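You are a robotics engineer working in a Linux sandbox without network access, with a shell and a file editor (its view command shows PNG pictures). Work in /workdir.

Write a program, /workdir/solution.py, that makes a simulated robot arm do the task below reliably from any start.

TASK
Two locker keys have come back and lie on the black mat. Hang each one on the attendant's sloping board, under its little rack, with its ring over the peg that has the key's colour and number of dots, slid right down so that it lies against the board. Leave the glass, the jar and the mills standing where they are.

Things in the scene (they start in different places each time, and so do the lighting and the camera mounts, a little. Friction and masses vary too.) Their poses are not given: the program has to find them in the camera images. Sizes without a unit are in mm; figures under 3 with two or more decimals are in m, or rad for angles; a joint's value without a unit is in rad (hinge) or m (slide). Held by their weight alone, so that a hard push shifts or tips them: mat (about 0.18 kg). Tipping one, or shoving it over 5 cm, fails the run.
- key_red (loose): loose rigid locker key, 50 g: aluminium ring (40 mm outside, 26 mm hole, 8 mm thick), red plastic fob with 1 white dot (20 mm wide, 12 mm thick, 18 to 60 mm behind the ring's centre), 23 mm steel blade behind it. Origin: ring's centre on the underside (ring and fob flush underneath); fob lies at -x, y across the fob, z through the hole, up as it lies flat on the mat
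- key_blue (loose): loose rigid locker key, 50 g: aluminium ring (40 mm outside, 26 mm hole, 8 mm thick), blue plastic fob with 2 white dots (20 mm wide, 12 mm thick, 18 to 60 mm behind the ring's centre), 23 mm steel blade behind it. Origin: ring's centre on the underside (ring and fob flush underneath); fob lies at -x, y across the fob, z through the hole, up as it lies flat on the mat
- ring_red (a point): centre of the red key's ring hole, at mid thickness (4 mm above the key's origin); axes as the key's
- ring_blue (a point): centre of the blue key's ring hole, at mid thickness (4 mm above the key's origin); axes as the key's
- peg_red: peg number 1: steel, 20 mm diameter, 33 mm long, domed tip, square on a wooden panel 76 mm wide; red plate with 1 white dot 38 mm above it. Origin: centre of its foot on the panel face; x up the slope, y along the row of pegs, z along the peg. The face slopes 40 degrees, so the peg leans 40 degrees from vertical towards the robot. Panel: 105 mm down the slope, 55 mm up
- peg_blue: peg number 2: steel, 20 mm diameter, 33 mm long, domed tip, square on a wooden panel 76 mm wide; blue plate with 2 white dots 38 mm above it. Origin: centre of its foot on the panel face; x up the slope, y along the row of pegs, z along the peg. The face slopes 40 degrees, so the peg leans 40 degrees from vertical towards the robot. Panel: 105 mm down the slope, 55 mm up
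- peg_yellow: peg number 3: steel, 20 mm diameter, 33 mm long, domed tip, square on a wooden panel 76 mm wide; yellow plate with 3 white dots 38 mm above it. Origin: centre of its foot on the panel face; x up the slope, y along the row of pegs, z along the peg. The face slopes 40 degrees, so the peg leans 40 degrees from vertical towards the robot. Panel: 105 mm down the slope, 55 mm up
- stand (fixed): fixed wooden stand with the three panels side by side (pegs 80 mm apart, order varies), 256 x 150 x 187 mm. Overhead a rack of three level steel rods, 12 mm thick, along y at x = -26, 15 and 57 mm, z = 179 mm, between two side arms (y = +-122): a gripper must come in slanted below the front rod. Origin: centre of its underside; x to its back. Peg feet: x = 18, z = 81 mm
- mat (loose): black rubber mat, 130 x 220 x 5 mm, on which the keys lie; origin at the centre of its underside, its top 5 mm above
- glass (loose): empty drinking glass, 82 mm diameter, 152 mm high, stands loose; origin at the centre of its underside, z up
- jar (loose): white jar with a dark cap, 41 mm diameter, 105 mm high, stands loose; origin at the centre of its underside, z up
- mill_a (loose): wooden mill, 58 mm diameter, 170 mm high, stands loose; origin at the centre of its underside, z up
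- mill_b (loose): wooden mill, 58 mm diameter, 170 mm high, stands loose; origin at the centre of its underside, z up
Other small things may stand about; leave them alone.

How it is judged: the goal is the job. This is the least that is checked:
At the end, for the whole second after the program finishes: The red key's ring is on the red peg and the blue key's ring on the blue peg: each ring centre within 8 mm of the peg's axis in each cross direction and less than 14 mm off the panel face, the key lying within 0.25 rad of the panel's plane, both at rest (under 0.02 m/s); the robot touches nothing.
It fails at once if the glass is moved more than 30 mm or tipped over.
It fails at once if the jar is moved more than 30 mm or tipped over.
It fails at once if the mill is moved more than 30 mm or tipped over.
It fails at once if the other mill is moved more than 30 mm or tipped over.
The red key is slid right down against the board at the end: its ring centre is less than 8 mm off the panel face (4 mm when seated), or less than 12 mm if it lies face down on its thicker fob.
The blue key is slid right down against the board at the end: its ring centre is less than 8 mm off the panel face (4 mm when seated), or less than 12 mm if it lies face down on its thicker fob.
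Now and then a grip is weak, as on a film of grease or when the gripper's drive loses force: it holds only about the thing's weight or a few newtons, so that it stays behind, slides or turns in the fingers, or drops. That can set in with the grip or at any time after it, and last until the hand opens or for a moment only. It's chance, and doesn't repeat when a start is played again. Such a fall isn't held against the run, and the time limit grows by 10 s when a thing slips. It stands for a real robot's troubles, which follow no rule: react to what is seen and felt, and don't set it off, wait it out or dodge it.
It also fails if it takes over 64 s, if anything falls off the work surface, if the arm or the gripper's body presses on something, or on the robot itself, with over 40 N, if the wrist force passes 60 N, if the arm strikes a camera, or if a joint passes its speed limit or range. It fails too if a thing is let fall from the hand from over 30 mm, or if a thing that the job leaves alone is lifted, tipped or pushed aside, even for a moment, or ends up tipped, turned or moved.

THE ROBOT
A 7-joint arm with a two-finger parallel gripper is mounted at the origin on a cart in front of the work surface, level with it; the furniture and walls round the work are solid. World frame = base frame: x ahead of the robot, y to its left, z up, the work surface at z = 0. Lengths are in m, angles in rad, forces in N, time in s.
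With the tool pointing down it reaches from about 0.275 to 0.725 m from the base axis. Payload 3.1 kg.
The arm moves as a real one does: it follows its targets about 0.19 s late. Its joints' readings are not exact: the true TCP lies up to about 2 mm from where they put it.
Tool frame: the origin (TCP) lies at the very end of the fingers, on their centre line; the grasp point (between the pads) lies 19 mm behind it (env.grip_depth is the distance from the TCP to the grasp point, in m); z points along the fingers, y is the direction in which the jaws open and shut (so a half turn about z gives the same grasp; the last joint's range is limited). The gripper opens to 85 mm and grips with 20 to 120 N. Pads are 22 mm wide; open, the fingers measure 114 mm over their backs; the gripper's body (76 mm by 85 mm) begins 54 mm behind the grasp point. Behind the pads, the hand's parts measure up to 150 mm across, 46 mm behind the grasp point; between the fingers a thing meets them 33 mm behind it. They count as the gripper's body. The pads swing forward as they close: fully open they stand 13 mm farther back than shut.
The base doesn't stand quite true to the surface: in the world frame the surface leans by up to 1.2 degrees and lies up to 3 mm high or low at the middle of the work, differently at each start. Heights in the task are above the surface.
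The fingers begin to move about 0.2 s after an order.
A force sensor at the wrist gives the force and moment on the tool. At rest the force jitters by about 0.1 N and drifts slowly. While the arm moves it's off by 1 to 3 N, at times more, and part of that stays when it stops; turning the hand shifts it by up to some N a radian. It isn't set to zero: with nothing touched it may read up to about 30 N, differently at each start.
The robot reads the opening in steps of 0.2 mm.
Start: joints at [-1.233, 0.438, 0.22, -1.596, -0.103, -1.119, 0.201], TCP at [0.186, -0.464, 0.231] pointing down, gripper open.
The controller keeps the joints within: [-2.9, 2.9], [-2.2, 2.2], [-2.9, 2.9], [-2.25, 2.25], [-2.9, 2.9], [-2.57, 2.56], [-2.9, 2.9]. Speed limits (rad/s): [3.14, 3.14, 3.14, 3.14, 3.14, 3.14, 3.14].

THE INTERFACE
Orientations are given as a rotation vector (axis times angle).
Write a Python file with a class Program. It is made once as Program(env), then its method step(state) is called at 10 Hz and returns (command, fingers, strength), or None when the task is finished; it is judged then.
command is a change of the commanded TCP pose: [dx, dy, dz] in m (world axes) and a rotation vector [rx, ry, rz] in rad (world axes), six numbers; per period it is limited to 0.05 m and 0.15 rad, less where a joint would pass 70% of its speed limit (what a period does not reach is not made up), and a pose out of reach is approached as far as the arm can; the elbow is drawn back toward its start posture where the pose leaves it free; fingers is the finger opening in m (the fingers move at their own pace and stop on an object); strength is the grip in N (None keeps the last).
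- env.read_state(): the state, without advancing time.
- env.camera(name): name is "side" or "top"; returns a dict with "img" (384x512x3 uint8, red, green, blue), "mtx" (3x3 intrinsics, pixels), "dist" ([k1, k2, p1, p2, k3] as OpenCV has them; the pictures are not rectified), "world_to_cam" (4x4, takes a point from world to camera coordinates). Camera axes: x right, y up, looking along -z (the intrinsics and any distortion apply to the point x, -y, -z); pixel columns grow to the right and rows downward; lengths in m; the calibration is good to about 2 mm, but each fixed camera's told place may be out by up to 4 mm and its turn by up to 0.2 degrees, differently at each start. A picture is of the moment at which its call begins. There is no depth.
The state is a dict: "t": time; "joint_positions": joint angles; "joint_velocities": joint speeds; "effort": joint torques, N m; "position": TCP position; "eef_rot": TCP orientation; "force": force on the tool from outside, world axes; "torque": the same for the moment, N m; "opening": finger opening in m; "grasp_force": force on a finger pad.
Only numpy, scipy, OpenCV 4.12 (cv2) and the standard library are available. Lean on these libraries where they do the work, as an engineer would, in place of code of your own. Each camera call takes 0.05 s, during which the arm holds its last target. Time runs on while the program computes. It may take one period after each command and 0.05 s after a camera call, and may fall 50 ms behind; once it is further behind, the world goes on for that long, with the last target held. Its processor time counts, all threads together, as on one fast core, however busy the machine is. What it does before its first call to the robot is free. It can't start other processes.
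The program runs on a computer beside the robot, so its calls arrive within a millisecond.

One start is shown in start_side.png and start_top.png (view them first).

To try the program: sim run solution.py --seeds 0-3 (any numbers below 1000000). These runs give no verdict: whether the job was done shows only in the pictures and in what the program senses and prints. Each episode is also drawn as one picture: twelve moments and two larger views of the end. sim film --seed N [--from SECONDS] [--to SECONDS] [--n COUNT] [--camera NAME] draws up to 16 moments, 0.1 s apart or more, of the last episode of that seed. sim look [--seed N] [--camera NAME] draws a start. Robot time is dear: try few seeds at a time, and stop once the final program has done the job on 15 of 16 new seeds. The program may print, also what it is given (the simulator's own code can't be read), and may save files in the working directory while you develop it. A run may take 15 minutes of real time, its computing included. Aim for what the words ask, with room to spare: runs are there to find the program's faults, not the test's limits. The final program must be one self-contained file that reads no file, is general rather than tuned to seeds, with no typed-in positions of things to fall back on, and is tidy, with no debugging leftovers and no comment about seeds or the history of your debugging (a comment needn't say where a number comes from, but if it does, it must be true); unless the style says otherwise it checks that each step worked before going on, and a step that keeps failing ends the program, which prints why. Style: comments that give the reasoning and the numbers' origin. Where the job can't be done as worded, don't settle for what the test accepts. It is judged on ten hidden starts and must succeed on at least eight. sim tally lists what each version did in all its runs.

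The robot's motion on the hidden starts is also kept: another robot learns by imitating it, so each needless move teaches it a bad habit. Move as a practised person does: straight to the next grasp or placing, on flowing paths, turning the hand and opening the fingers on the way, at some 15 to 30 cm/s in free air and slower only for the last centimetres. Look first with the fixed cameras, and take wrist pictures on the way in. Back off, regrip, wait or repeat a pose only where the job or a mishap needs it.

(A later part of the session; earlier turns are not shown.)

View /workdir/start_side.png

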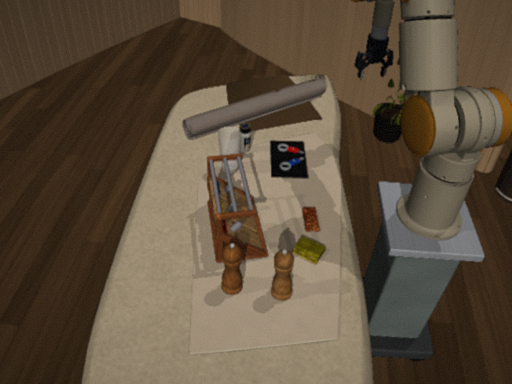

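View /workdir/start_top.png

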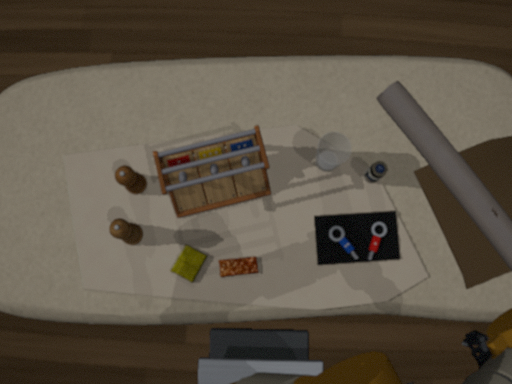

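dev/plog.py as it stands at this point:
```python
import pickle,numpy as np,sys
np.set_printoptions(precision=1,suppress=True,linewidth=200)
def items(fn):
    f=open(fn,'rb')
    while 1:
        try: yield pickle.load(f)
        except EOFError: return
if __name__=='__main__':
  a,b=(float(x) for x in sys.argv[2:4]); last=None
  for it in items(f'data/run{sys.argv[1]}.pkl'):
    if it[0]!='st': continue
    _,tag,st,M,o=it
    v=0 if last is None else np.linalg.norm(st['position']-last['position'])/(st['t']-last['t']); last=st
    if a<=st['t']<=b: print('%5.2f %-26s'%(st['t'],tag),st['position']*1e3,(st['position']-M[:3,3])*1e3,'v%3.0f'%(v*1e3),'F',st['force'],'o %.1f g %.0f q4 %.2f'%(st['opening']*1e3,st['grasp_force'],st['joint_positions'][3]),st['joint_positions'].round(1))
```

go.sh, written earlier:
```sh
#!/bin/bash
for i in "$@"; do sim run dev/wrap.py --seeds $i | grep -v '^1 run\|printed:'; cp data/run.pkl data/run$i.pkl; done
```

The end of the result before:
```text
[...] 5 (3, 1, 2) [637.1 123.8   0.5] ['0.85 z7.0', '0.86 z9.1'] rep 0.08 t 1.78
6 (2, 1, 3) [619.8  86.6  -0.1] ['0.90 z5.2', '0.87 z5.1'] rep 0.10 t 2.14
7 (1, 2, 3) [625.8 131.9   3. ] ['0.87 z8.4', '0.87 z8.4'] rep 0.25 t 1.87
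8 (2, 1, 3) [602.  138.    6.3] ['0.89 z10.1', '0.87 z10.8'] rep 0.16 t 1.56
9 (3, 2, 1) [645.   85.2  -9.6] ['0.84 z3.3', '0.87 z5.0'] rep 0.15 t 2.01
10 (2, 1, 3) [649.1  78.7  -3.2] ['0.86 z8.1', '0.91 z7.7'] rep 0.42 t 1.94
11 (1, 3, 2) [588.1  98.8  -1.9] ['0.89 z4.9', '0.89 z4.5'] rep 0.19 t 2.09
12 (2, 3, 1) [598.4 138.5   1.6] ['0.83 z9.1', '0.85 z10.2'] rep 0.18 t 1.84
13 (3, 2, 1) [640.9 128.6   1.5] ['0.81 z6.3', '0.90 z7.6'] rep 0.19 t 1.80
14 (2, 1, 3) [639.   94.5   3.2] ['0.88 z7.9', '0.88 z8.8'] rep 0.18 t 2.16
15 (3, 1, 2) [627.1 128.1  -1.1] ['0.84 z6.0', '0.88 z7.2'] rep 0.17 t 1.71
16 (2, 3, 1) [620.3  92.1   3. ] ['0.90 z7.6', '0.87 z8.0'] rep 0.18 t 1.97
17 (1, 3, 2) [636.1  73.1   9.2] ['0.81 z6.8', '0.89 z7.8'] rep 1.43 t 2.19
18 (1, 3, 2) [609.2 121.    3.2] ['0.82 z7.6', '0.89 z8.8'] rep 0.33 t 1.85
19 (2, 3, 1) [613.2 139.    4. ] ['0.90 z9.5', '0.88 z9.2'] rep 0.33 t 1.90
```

```bash
cd /workdir && cat dev/t5.py; cat dev/go.sh; cat dev/wrap.py; nproc; uptime
```

```text
import sys,time,pickle; sys.path.insert(0,'.')
from solution import *
cv2.setNumThreads(1); np.set_printoptions(suppress=True)
class Env:
    def __init__(s,d,x): s.d=d; s.x=x
    def camera(s,n): return s.d[n+s.x]
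for i in range(20):
    d=pickle.load(open(f'data/s{i}.pkl','rb')); res=[]
    for sfx in ('','2'):
        t=time.process_time()
        C=Cameras(Env(d,sfx)); S=C.stand; K=list(C.keys.values())
        res.append(np.r_[apply(S@peg_frame(1),(0,0,.025)),K[0].pose[:3,3],K[1].pose[:3,3]])
    print(i,C.order,(S[:3,3]*1e3).round(1),[('%.2f z%.1f'%(k.match,apply(inv(S),k.pose[:3,3])[2]*1e3)) for k in K],'rep %.2f'%(abs(res[0]-res[1]).max()*1e3),'t %.2f'%(time.process_time()-t))
#!/bin/bash
for i in "$@"; do sim run dev/wrap.py --seeds $i | grep -v '^1 run\|printed:'; cp data/run.pkl data/run$i.pkl; done
# development wrapper: the solution plus logging
import pickle, time, os, json
exec(open('/workdir/solution.py').read())
_P=Program; _fit=fit_key
CFG=json.load(open('/workdir/dev/cfg.json')) if os.path.exists('/workdir/dev/cfg.json') else {}
class Env:
    def __init__(s,env,f): s.e=env; s.f=f
    def read_state(s): s.st=s.e.read_state(); return s.st
    def camera(s,n):
        c=s.e.camera(n); pickle.dump(('pic',n,getattr(s,'st',None),c),s.f); s.f.flush(); return c
def fmt(T): return '%s %s'%((T[:3,3]*1e3).round(1),Rotation.from_matrix(T[:3,:3]).as_euler('xyz').round(2))
np.set_printoptions(suppress=True,linewidth=200)
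class Program(_P):
    def __init__(s,env):
        s.f=open('/workdir/data/run.pkl','wb'); super().__init__(Env(env,s.f)); s.tag=''; s.dropped=False
    def step(s,st):
        out=super().step(st)
        g=s.job; names=[]
        while g is not None and getattr(g,'gi_frame',None): names.append(g.gi_frame.f_code.co_name); g=g.gi_yieldfrom
        s.tag='/'.join([n for n in names if not n.startswith('hang_')][:2])
        if out is not None and 'drop' in CFG and not s.dropped and s.tag==CFG['drop'][0]:
            s.cnt=getattr(s,'cnt',0)+1
            if s.cnt>=CFG['drop'][1]: s.dropped=True; s.dropn=CFG.get('n',3)
        if out is not None and getattr(s,'dropn',0)>0: s.dropn-=1; out=(out[0],CFG.get('w',.03) if s.held else out[1],out[2])
        s.q4=min(getattr(s,'q4',0),st['joint_positions'][3])
        if s.held and st['grasp_force']<15 and getattr(s,'weak',0)<6: s.weak=getattr(s,'weak',0)+1; print('%.1f WEAK force %.1f'%(st['t'],st['grasp_force']),s.tag)
        if out is None: print('min q4 %.2f'%s.q4)
        pickle.dump(('st',s.tag,st,s.command,s.fingers),s.f); s.f.flush()
        return out
    def measure_grip(s,c):
        t=time.process_time(); g=s.held.pose
        ok=super().measure_grip(c)
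        print('%.1f grip %s m=%.2f cpu %.2f | ring in peg %s'%(s.state['t'],fmt(inv(g)@s.held.pose),s.held.match,time.process_time()-t,fmt(inv(s.peg(c))@s.measured()@s.held.pose)),ok); return ok
    def hangs(s,c,k):
        print('%.1f hangs %s m=%.2f fd %d'%(s.state['t'],fmt(inv(s.cameras.peg(c))@k.pose),k.match,k.face_down)); return super().hangs(c,k)
    def feel(s,legs,up,**k):
        c=yield from super().feel(legs,up,**k)
        print('%.1f feel left %s shift %s'%(s.state['t'],None if c is None else round(1e3*(c[:3,3]-legs[-1][0][:3,3])@up,1),(s.to_robot[:3,3]*1e3).round(1)))
        return c
    def hang_key(s,c):
        if CFG.get('one') and getattr(s,'did',0): return
        s.did=1
        yield from super().hang_key(c)
    def choose_grasp(s,c,k,u):
        t=time.process_time(); g=super().choose_grasp(c,k,u)
        if not u: print('grasp',g[0][1:],g[1],'twist %.2f %.2f cpu %.2f'%(twist(k.pose),twist(g[0].frame),time.process_time()-t))
        return g
    def pick(s,c,key):
        sc=CFG.get('sc') if not getattr(s,'scd',0) else None; s.scd=1
        if sc=='droop':
            s.possible=lambda h: abs(np.arcsin(-(inv(key.pose)@h)[0,2])-CFG['a'])<.03
        yield from super().pick(c,key)
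        if sc=='droop':
            del s.possible; s.held=s.held._replace(pose=inv(shift(0,0,TIP_GAP)@DOWN)@shift(GRIP_AT,0,0))
        if sc=='rev':
            H=lambda z,a:shift(.45,-.06,z)@yaw(a)@DOWN
            yield from s.move(H(.06,CFG['a']/2),.25); yield from s.move(H(.06,CFG['a']),.25); yield from s.move(H(.014,CFG['a']),.1); yield from s.wait(5); yield from s.release(); raise Mishap('test')
        if sc=='board':
            yield from s.travel(s.holding_at(s.peg(c)@WAY_IN)); yield from s.move(s.holding_at(s.peg(c)@shift(-.05,0,.012)@yaw(CFG['a'])),.08); yield from s.wait(5); yield from s.release(); raise Mishap('test')
4
 06:24:40 up 48 min,  0 users,  load average: 2.21, 1.08, 0.79
```

```bash
cd /workdir && OPENBLAS_NUM_THREADS=1 OMP_NUM_THREADS=1 python dev/t5.py 2>&1 | tail -3; python dev/plog.py 10 0 2 | head -8
```

```bash
cd /workdir && echo '{"sc":"droop","a":-0.35,"one":1}' > dev/cfg.json; dev/go.sh 10; rm dev/cfg.json
```

```text
17 (1, 3, 2) [636.1  73.1   9.2] ['0.81 z6.8', '0.89 z7.8'] rep 1.43 t 0.54
18 (1, 3, 2) [609.2 121.    3.2] ['0.82 z7.6', '0.89 z8.8'] rep 0.33 t 0.56
19 (2, 3, 1) [613.2 139.    4. ] ['0.90 z9.5', '0.88 z9.2'] rep 0.33 t 0.57
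 0.00 pick/pick                  [ 185.6 -461.   229.4] [-4.5 -0.6  1.4] v  0 F [ 2.1 10.4  6.1] o 85.4 g 0 q4 -1.60 [-1.2  0.4  0.2 -1.6 -0.1 -1.1  0.2]
 0.76 pick/pick                  [ 185.5 -461.1  229.4] [-12.8  -7.8   7.4] v  0 F [ 2.  10.3  6.1] o 85.4 g 0 q4 -1.60 [-1.2  0.4  0.2 -1.6 -0.1 -1.1  0.2]
 0.86 pick/pick                  [ 186.4 -462.   229.4] [-24.2 -19.5  16.4] v 13 F [1.3 9.4 6.5] o 85.4 g 0 q4 -1.61 [-1.2  0.4  0.2 -1.6 -0.1 -1.1  0.2]
 0.96 pick/pick                  [ 191.5 -458.7  225.8] [-35.4 -30.5  24.8] v 71 F [1.6 9.8 6.1] o 73.1 g 0 q4 -1.63 [-1.2  0.4  0.2 -1.6 -0.1 -1.1  0.2]
 1.06 pick/pick                  [ 200.4 -450.6  219.1] [-43.  -36.7  30. ] v138 F [1.8 9.7 6.5] o 59.1 g 0 q4 -1.67 [-1.2  0.4  0.2 -1.7 -0.1 -1.   0.2]
 1.16 pick/pick                  [ 213.3 -439.7  209.8] [-46.5 -40.1  32.7] v193 F [1.5 9.1 6.5] o 44.8 g 0 q4 -1.72 [-1.2  0.4  0.2 -1.7 -0.1 -1.   0.1]
 1.26 pick/pick                  [ 228.9 -426.2  198.7] [-47.2 -41.   33.6] v234 F [ 1.7 10.6  6.4] o 44.1 g 0 q4 -1.77 [-1.1  0.4  0.2 -1.8 -0.1 -0.9  0.1]
 1.36 pick/pick                  [ 245.1 -412.3  187.2] [-47.5 -41.4  34. ] v243 F [ 2.3 10.4  7.3] o 44.1 g 0 q4 -1.83 [-1.1  0.4  0.2 -1.8 -0.1 -0.9  0.1]
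```

```text
seed 10: ran (13.67 s, 0.88 s of it while the program computed)
  peaks (forces smoothed over 0.04 s; joint_speed as a share of its limit): {'wrist_N': 15.11, 'joint_speed': 0.45}
    4.1 feel left 10.7 shift [0.  0.  3.2]
    7.1 grip [ -3.7  -0.3 -19.5] [-0.    0.43 -0.  ] m=0.80 cpu 0.35 | ring in peg [-42.1  -0.7  27.5] [ 0.    0.53 -0.  ] True
    10.6 feel left None shift [0.  0.3 2.9]
    10.6 grip [ 0.4 -0.9 -1.5] [-0.  0. -0.] m=0.86 cpu 0.03 | ring in peg [ 0.9 -1.  -1.8] [ 0.   0.1 -0. ] True
    11.9 hangs [-2.9 -1.3  0.7] [-0.    0.   -0.02] m=0.82 fd 0
    min q4 -2.17
seed 10 drawn, picture: /workdir/pics/film_54_10.png
```

```bash
cd /workdir && md5sum solution.py && sim run solution.py --seeds 100-103
```

```text
0549c804044962d3efe2b3cbc176b45e  solution.py
seed 100: ran (23.49 s, 0.59 s of it while the program computed)
  peaks (forces smoothed over 0.04 s; joint_speed as a share of its limit): {'wrist_N': 25.95, 'joint_speed': 0.41}
seed 101: ran (23.24 s, 0.54 s of it while the program computed)
  peaks (forces smoothed over 0.04 s; joint_speed as a share of its limit): {'wrist_N': 28.5, 'joint_speed': 0.27}
seed 102: ran (22.88 s, 0.58 s of it while the program computed)
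  peaks (forces smoothed over 0.04 s; joint_speed as a share of its limit): {'wrist_N': 23.97, 'joint_speed': 0.33}
seed 103: ran (23.92 s, 0.62 s of it while the program computed)
  peaks (forces smoothed over 0.04 s; joint_speed as a share of its limit): {'wrist_N': 38.74, 'joint_speed': 0.26}
seed 100 drawn, picture: /workdir/pics/film_58_100.png
seed 101 drawn, picture: /workdir/pics/film_58_101.png
seed 102 drawn, picture: /workdir/pics/film_58_102.png
seed 103 drawn, picture: /workdir/pics/film_58_103.png
4 run
```

View /workdir/pics/film_58_100.png

View /workdir/pics/film_58_103.png

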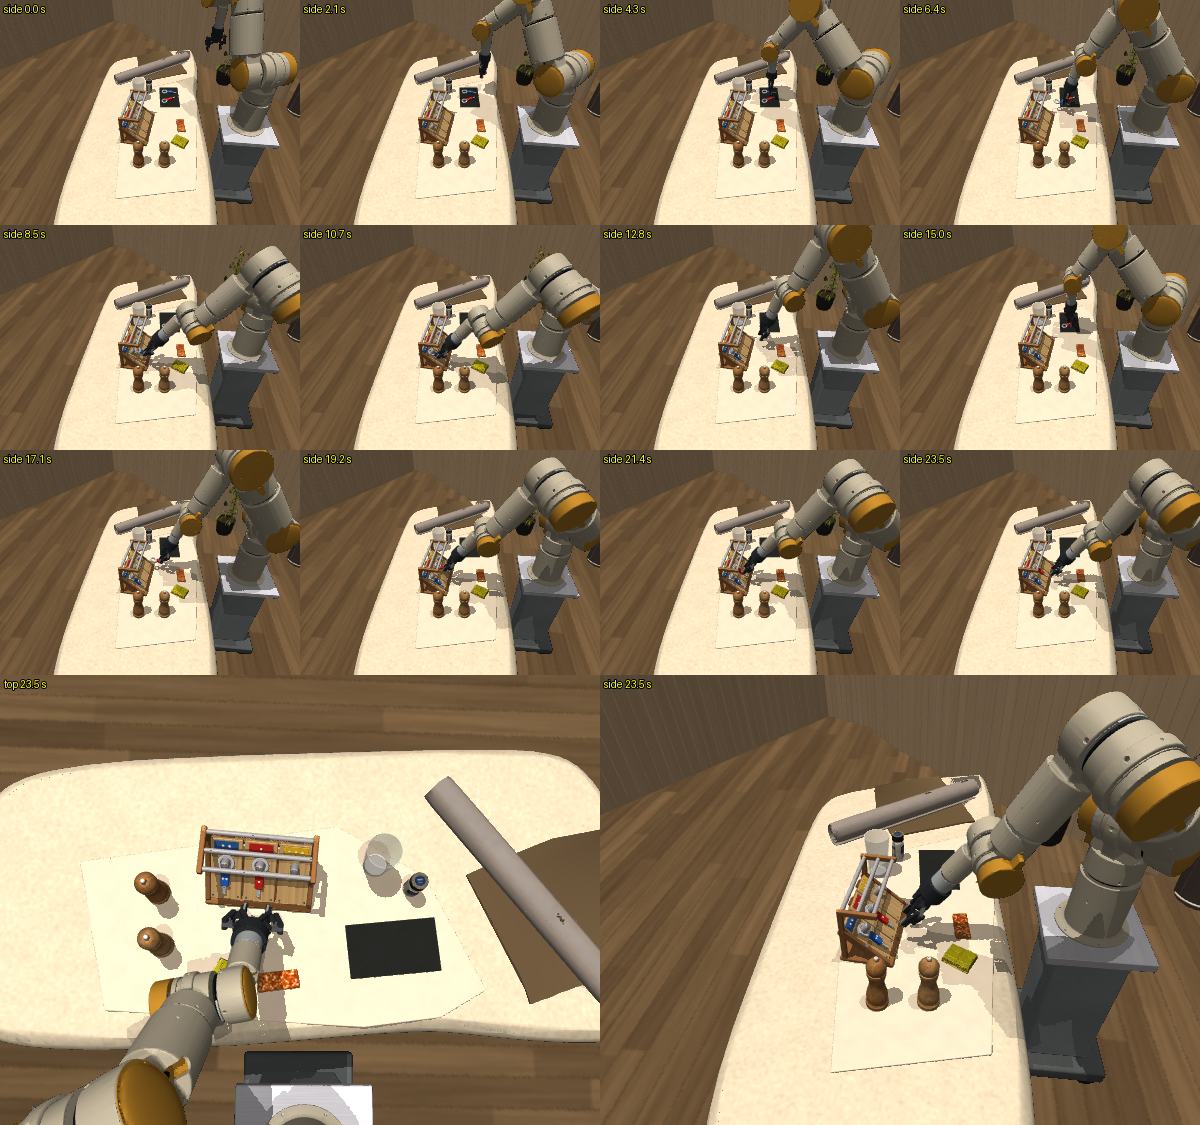

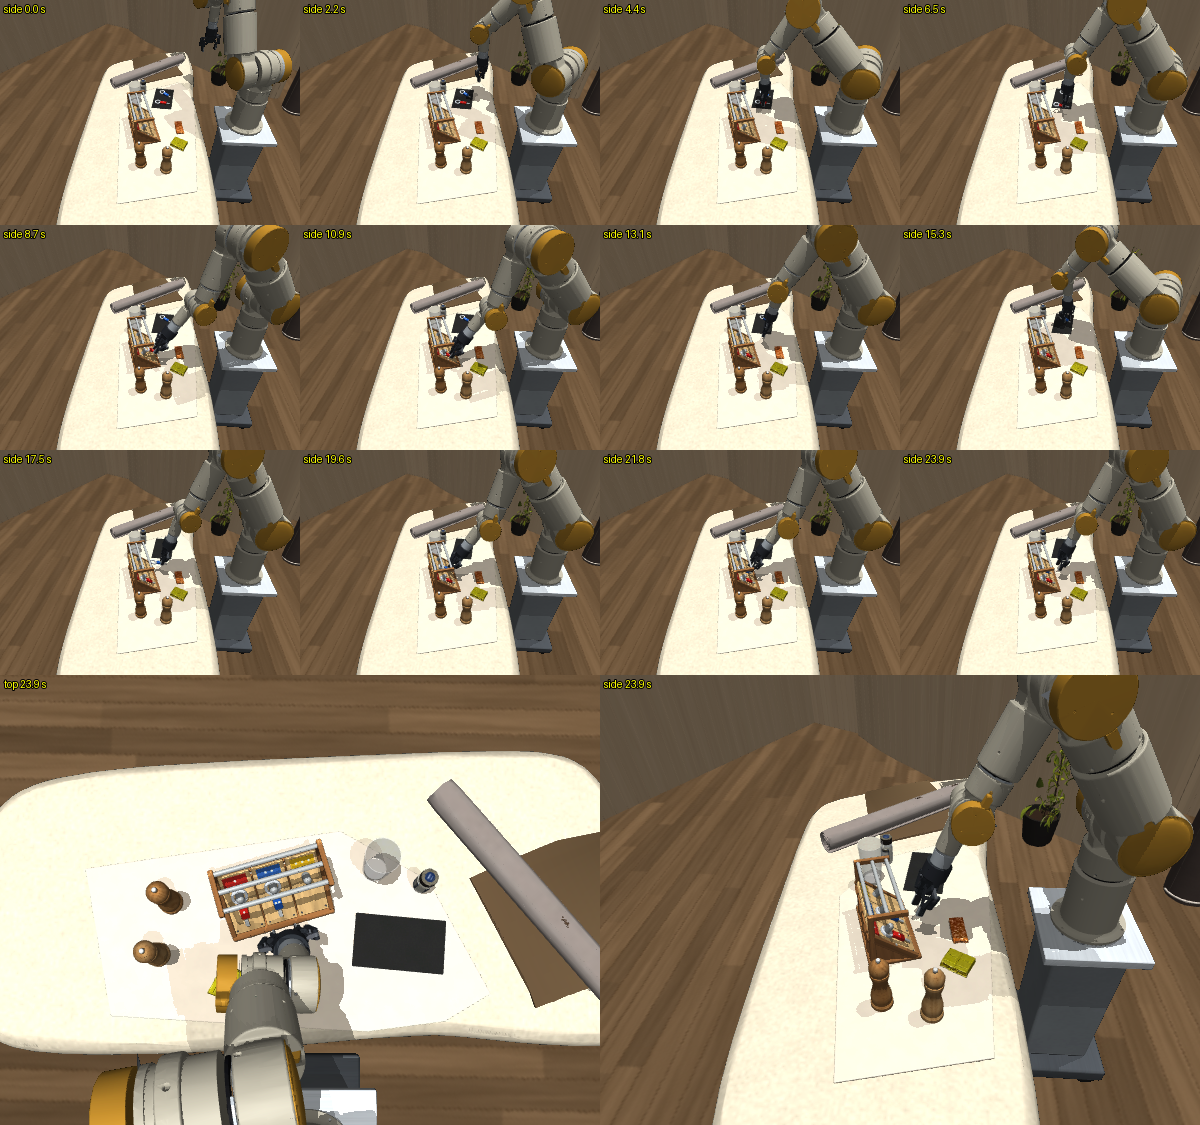

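```bash
cd /workdir && dev/go.sh 103; python - <<'EOF'
import pickle,numpy as np
f=open('data/run103.pkl','rb'); L=[]
try:
    while 1:
        r=pickle.load(f)
        if r[0]=='st': L.append(r)
except EOFError: pass
F0=L[0][2]['force']
for r in L:
    d=r[2]['force']-F0
    if np.linalg.norm(d)>7: print('%.2f'%r[2]['t'],r[1],d.round(1),r[2]['opening'])
EOF
```

```text
seed 103: ran (23.86 s, 0.56 s of it while the program computed)
  peaks (forces smoothed over 0.04 s; joint_speed as a share of its limit): {'wrist_N': 38.71, 'joint_speed': 0.26}
    4.9 feel left 7.1 shift [ 0.   0.  -1.9]
    7.7 grip [ 3.7  3.  -0.2] [-0.  0.  0.] m=0.64 cpu 0.04 | ring in peg [-29.2   5.8  46.8] [0.   0.19 0.  ] True
    10.7 feel left 0.4 shift [ 0.8 -2.8 -5.8]
    10.7 grip [1.6 0.1 4.2] [-0.  0.  0.] m=0.63 cpu 0.04 | ring in peg [ 1.3 -0.2  3.1] [-0.   0.1 -0. ] True
    12.0 hangs [-1.4  1.   1.5] [-0.    0.   -0.01] m=0.69 fd 0
    15.2 feel left 7.3 shift [ 0.8 -2.8 -5.8]
    18.0 grip [ 4.7  2.7 -2.3] [-0.  0.  0.] m=0.69 cpu 0.04 | ring in peg [-29.1   1.8  45.6] [-0.    0.23  0.  ] True
    20.9 feel left 0.4 shift [ 1.6 -5.4 -5.5]
    20.9 grip [-0.2 -0.4  2.2] [-0.  0.  0.] m=0.71 cpu 0.04 | ring in peg [ 0.1 -0.8  1.2] [-0.   0.1 -0. ] True
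    22.1 hangs [-2.2  1.4  1.1] [-0.    0.    0.02] m=0.83 fd 0
    min q4 -2.18
seed 103 drawn, picture: /workdir/pics/film_59_103.png
4.66 pick/pick [-2.5  2.9 13.4] 0.044064
4.76 pick/pick [-5.   4.5 23.1] 0.044064
4.86 pick/pick [-4.4  1.3 15.3] 0.044064
14.96 pick/pick [-1.9  4.7 22.8] 0.044064
15.06 pick/pick [-3.5  8.4 41.3] 0.044064
```

```bash
cd /workdir && python dev/plog.py 103 13.7 15.8; echo; python dev/plog.py 103 3.3 5.3; echo;  python dev/plog.py 103 19.4 21.3
```

```text
13.76 pick/pick                  [ 473.3 -210.5   49.9] [ 4.5 37.1 18.3] v249 F [ 1.4 -1.7  7.2] o 44.1 g 0 q4 -1.61 [-0.2  0.8 -0.1 -1.6  0.2 -0.7  0.2]
13.86 pick/pick                  [ 471.2 -229.7   46.4] [ 2.3 17.8 24.9] v196 F [ 1.4 -1.   6.6] o 44.1 g 0 q4 -1.57 [-0.3  0.9 -0.1 -1.6  0.2 -0.7  0.2]
13.96 pick/pick                  [ 470.4 -241.    40.1] [ 1.4  6.5 26.4] v130 F [ 0.7 -0.4  7.7] o 44.1 g 0 q4 -1.54 [-0.3  0.9 -0.1 -1.5  0.2 -0.7  0.3]
14.06 pick/pick                  [ 468.6 -244.8   30.7] [-0.4  2.7 22.5] v103 F [ 1.2 -0.2  7. ] o 44.1 g 0 q4 -1.53 [-0.3  0.9 -0.1 -1.5  0.1 -0.7  0.3]
14.16 pick/pick                  [ 468.4 -245.1   21.2] [-0.8  2.3 16.2] v 95 F [ 1.8 -0.4  6.6] o 44.1 g 0 q4 -1.53 [-0.3  0.9 -0.1 -1.5  0.1 -0.7  0.3]
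14.26 pick/pick                  [ 471.  -246.7   14.7] [ 1.8  0.8 10.8] v 71 F [ 1.4 -0.   7.1] o 44.1 g 0 q4 -1.53 [-0.3  0.9 -0.1 -1.5  0.1 -0.7  0.3]
14.36 pick/pick                  [ 471.1 -247.2    9.7] [2.  0.3 6.8] v 50 F [ 1.3 -0.1  7.2] o 44.1 g 0 q4 -1.54 [-0.3  0.9 -0.1 -1.5  0.1 -0.7  0.3]
14.46 pick/pick                  [ 469.9 -247.1    6.4] [0.8 0.3 4.5] v 35 F [1.  0.1 7. ] o 44.1 g 0 q4 -1.54 [-0.3  0.9 -0.1 -1.5  0.1 -0.7  0.3]
14.56 pick/pick                  [ 469.9 -247.4    4.8] [0.7 0.  3.9] v 17 F [ 1.6 -0.3  7.2] o 44.1 g 0 q4 -1.55 [-0.4  0.9 -0.1 -1.5  0.1 -0.7  0.3]
14.66 pick/pick                  [ 469.5 -247.4    3.1] [0.4 0.1 3.2] v 17 F [ 1.7 -0.2  7.5] o 44.1 g 0 q4 -1.55 [-0.4  0.9 -0.1 -1.6  0.1 -0.7  0.3]
14.76 pick/pick                  [ 469.2 -247.3    1.6] [0.  0.1 2.7] v 15 F [1.3 0.2 7.5] o 44.1 g 0 q4 -1.56 [-0.4  0.9 -0.  -1.6  0.1 -0.7  0.3]
14.86 pick/pick                  [ 468.9 -247.2    0.2] [-0.3  0.2  2.3] v 15 F [1.3 0.1 7.2] o 44.1 g 0 q4 -1.56 [-0.4  0.9 -0.  -1.6  0.1 -0.6  0.3]
14.96 pick/pick                  [ 468.9 -247.4   -0.3] [ 0.1  0.  -4.8] v  5 F [-0.4  4.7 30.3] o 44.1 g 11 q4 -1.56 [-0.4  0.9 -0.  -1.6  0.1 -0.6  0.4]
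15.06 pick/pick                  [ 468.9 -247.4   -0.5] [ 0. -0. -5.] v  2 F [-2.   8.4 48.9] o 44.1 g 21 q4 -1.57 [-0.4  0.9 -0.  -1.6  0.  -0.6  0.4]
15.16 pick/pick                  [ 468.9 -247.3   -0.1] [ 0.   0.1 -4.6] v  4 F [ 2.3  0.9 13.8] o 44.1 g 3 q4 -1.57 [-0.4  0.9 -0.  -1.6  0.  -0.6  0.4]
15.26 pick/pick                  [ 468.  -246.9    0.6] [-0.9  0.5 -3.8] v 12 F [ 1.1 -0.1  7.1] o 44.1 g 0 q4 -1.58 [-0.4  0.9 -0.  -1.6  0.  -0.6  0.4]
15.36 pick/pick                  [ 468.3 -247.2    2.1] [-0.6  0.2 -2.4] v 15 F [ 1.3 -0.1  7.1] o 44.1 g 0 q4 -1.58 [-0.4  0.9 -0.  -1.6  0.  -0.6  0.4]
15.46 pick/pick                  [ 468.7 -247.4    3.4] [-0.1  0.  -1.1] v 14 F [1.2 0.1 7.3] o 30.8 g 0 q4 -1.58 [-0.4  0.9 -0.  -1.6  0.  -0.6  0.4]
15.56 pick/pick                  [ 468.8 -247.5    4.2] [-0.  -0.2 -0.2] v  9 F [1.2 0.  7.3] o 18.5 g 48 q4 -1.59 [-0.4  0.9  0.  -1.6  0.  -0.6  0.4]
15.66 pick/pick                  [ 468.5 -247.     4.2] [-0.3  0.3 -3. ] v  6 F [1.1 0.1 6.9] o 18.5 g 48 q4 -1.59 [-0.4  0.9  0.  -1.6  0.  -0.6  0.4]
15.76 pick/pick                  [ 468.3 -246.9    4.4] [-0.5  0.5 -8.5] v  3 F [1.6 0.1 6.5] o 18.5 g 48 q4 -1.59 [-0.4  0.9  0.  -1.6 -0.  -0.6  0.4]

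 3.36 pick/pick                  [ 485.1 -153.5   13.6] [ 0.4 -0.9  4. ] v 16 F [ 1.2 -0.1  7.3] o 44.1 g 0 q4 -1.83 [-0.4  0.8  0.3 -1.8 -0.3 -0.6  0.3]
 3.46 pick/pick                  [ 485.2 -153.1   12.3] [ 0.5 -0.6  3.7] v 13 F [ 1.3 -0.   7.6] o 44.1 g 0 q4 -1.82 [-0.4  0.8  0.3 -1.8 -0.3 -0.6  0.3]
 3.56 pick/pick                  [ 485.2 -152.9   11. ] [ 0.5 -0.3  3.5] v 12 F [1.2 0.1 7.6] o 44.1 g 0 q4 -1.82 [-0.4  0.8  0.3 -1.8 -0.3 -0.6  0.3]
 3.66 pick/pick                  [ 485.1 -152.7    9.9] [ 0.4 -0.2  3.3] v 12 F [1.5 0.  7.7] o 44.1 g 0 q4 -1.82 [-0.4  0.8  0.2 -1.8 -0.3 -0.6  0.3]
 3.76 pick/pick                  [ 485.1 -152.6    8.8] [ 0.3 -0.1  3.2] v 11 F [ 1.3 -0.2  7.4] o 44.1 g 0 q4 -1.82 [-0.4  0.8  0.2 -1.8 -0.3 -0.6  0.3]
 3.86 pick/pick                  [ 485.  -152.6    7.7] [ 0.3 -0.   3.1] v 11 F [1.5 0.2 7.7] o 44.1 g 0 q4 -1.81 [-0.4  0.8  0.2 -1.8 -0.3 -0.6  0.3]
 3.96 pick/pick                  [ 485.  -152.5    6.7] [ 0.3 -0.   3.1] v 10 F [ 1.5 -0.1  7.6] o 44.1 g 0 q4 -1.81 [-0.4  0.8  0.2 -1.8 -0.3 -0.6  0.3]
 4.06 pick/pick                  [ 485.  -152.5    5.7] [0.3 0.  3.1] v 10 F [1.  0.3 7.3] o 44.1 g 0 q4 -1.81 [-0.4  0.8  0.2 -1.8 -0.3 -0.6  0.3]
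 4.16 pick/pick                  [ 485.  -152.5    4.7] [0.3 0.  3.1] v 10 F [ 1.5 -0.   7.7] o 44.1 g 0 q4 -1.81 [-0.4  0.8  0.2 -1.8 -0.3 -0.6  0.3]
 4.26 pick/pick                  [ 485.1 -152.5    3.7] [0.3 0.  3.1] v 10 F [1.2 0.1 7.5] o 44.1 g 0 q4 -1.80 [-0.4  0.8  0.2 -1.8 -0.3 -0.6  0.3]
 4.36 pick/pick                  [ 485.1 -152.5    2.7] [0.3 0.  3.1] v 10 F [1.1 0.1 7.5] o 44.1 g 0 q4 -1.80 [-0.4  0.8  0.2 -1.8 -0.3 -0.6  0.3]
 4.46 pick/pick                  [ 485.1 -152.4    1.6] [0.3 0.1 3. ] v 10 F [1.2 0.1 7.4] o 44.1 g 0 q4 -1.80 [-0.3  0.8  0.2 -1.8 -0.3 -0.6  0.3]
 4.56 pick/pick                  [ 485.1 -152.5    0.7] [0.3 0.  3.1] v 10 F [1.4 0.2 7.5] o 44.1 g 0 q4 -1.80 [-0.3  0.8  0.2 -1.8 -0.3 -0.5  0.3]
 4.66 pick/pick                  [ 485.1 -152.6    0.2] [ 0.1  0.  -4.8] v  5 F [-1.1  2.9 21. ] o 44.1 g 7 q4 -1.79 [-0.3  0.8  0.2 -1.8 -0.3 -0.5  0.3]
 4.76 pick/pick                  [ 485.1 -152.6    0.1] [ 0.1  0.  -4.9] v  1 F [-3.5  4.5 30.6] o 44.1 g 12 q4 -1.79 [-0.3  0.8  0.2 -1.8 -0.3 -0.5  0.2]
 4.86 pick/pick                  [ 485.2 -152.5    0.2] [ 0.1  0.1 -4.8] v  1 F [-2.9  1.3 22.8] o 44.1 g 8 q4 -1.79 [-0.3  0.8  0.2 -1.8 -0.3 -0.5  0.2]
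 4.96 pick/pick                  [ 485.1 -152.3    0.4] [ 0.   0.3 -4.5] v  4 F [ 1.2 -0.8  7.6] o 44.1 g 0 q4 -1.79 [-0.3  0.8  0.2 -1.8 -0.3 -0.6  0.2]
 5.06 pick/pick                  [ 484.7 -151.5    1.1] [-0.3  1.1 -3.8] v 11 F [ 1.3 -0.1  7.3] o 44.1 g 0 q4 -1.79 [-0.3  0.8  0.2 -1.8 -0.2 -0.6  0.2]
 5.16 pick/pick                  [ 484.8 -152.     2.7] [-0.3  0.6 -2.2] v 17 F [ 1.3 -0.4  7.1] o 30.8 g 0 q4 -1.79 [-0.3  0.8  0.2 -1.8 -0.2 -0.6  0.2]
 5.26 pick/pick                  [ 485.2 -152.3    3.9] [ 0.2  0.3 -1. ] v 13 F [1.6 0.1 6.9] o 18.8 g 49 q4 -1.78 [-0.3  0.8  0.2 -1.8 -0.2 -0.6  0.2]

19.46 thread/feel                [569.2  70.3  66.9] [-5.3 -1.6  7. ] v 40 F [0.9 0.2 7.3] o 18.5 g 49 q4 -2.15 [ 0.   0.7  0.2 -2.2  0.1  0.3 -0.2]
19.56 thread/feel                [571.4  70.9  64. ] [-4.2 -1.3  5.5] v 37 F [0.8 0.  7.2] o 18.5 g 49 q4 -2.15 [ 0.   0.7  0.2 -2.1  0.1  0.3 -0.2]
19.66 thread/feel                [573.2  71.4  61.7] [-3.  -0.9  3.9] v 30 F [1.  0.3 7. ] o 18.5 g 49 q4 -2.15 [ 0.   0.7  0.2 -2.1  0.1  0.3 -0.2]
19.76 thread/feel                [574.7  71.8  60. ] [-2.1 -0.7  3. ] v 23 F [1.3 0.1 6.7] o 18.5 g 49 q4 -2.14 [ 0.   0.7  0.2 -2.1  0.1  0.3 -0.3]
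19.86 thread/feel                [575.7  72.1  58.9] [-1.8 -0.6  2.6] v 16 F [1.3 0.1 7.1] o 18.5 g 49 q4 -2.14 [ 0.   0.7  0.2 -2.1  0.1  0.3 -0.3]
19.96 thread/feel                [576.6  72.3  58.1] [-1.5 -0.6  2.6] v 12 F [ 1.3 -0.   6.7] o 18.5 g 49 q4 -2.14 [ 0.   0.7  0.2 -2.1  0.1  0.3 -0.3]
20.06 thread/feel                [577.4  72.6  57.4] [-1.3 -0.5  2.7] v 11 F [1.1 0.  6.9] o 18.5 g 49 q4 -2.13 [ 0.   0.7  0.2 -2.1  0.1  0.3 -0.3]
20.16 thread/feel                [578.2  72.8  56.7] [-1.1 -0.5  2.7] v 11 F [ 1.3 -0.   6.8] o 18.5 g 49 q4 -2.13 [ 0.   0.7  0.2 -2.1  0.1  0.3 -0.3]
20.26 thread/feel                [579.   72.9  56.1] [-0.8 -0.5  2.6] v 11 F [ 1.2 -0.2  6.7] o 18.5 g 49 q4 -2.13 [ 0.   0.7  0.2 -2.1  0.1  0.3 -0.3]
20.36 thread/feel                [579.8  73.1  55.4] [-0.4 -0.4  2.3] v 10 F [0.9 0.  7.1] o 18.5 g 49 q4 -2.13 [ 0.   0.7  0.2 -2.1  0.1  0.3 -0.3]
20.46 thread/feel                [580.4  73.1  54.8] [ 0.1 -0.4  1.9] v  9 F [-0.1 -0.3  8. ] o 18.5 g 49 q4 -2.12 [ 0.   0.7  0.2 -2.1  0.1  0.3 -0.3]
20.56 thread/feel                [580.9  73.2  54.3] [ 0.6 -0.4  1.4] v  7 F [-1.  -0.5  8.9] o 18.5 g 49 q4 -2.12 [ 0.   0.7  0.2 -2.1  0.1  0.3 -0.3]
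20.66 thread/feel                [581.1  73.3  53.9] [ 0.3  0.1 -0.4] v  4 F [-1.  -0.4  9.9] o 18.5 g 49 q4 -2.12 [ 0.   0.7  0.2 -2.1  0.2  0.3 -0.3]
20.76 thread/feel                [581.1  73.3  53.8] [ 0.4  0.1 -0.6] v  2 F [-0.6 -0.6 10.5] o 18.5 g 49 q4 -2.12 [ 0.   0.7  0.2 -2.1  0.2  0.3 -0.3]
20.86 let_go/release             [580.7  73.3  53.2] [-0.   0.1 -1.1] v  7 F [-0.9 -0.4 10.8] o 18.5 g 49 q4 -2.12 [ 0.   0.7  0.2 -2.1  0.2  0.3 -0.3]
21.06 let_go/release             [580.1  73.1  52.5] [-0.7 -0.1 -1.8] v  5 F [-1.3 -0.4 11.8] o 18.5 g 49 q4 -2.12 [ 0.   0.7  0.2 -2.1  0.2  0.3 -0.3]
21.16 let_go/release             [579.8  73.1  52.3] [-0.9 -0.1 -2. ] v  3 F [-1.2 -0.5 11.5] o 18.5 g 49 q4 -2.12 [ 0.   0.7  0.2 -2.1  0.2  0.3 -0.3]
21.26 let_go/move                [579.8  73.5  52.6] [ 1.   0.9 -4.1] v  5 F [1.2 0.3 7.4] o 31.8 g 0 q4 -2.12 [ 0.   0.7  0.2 -2.1  0.2  0.3 -0.3]
```

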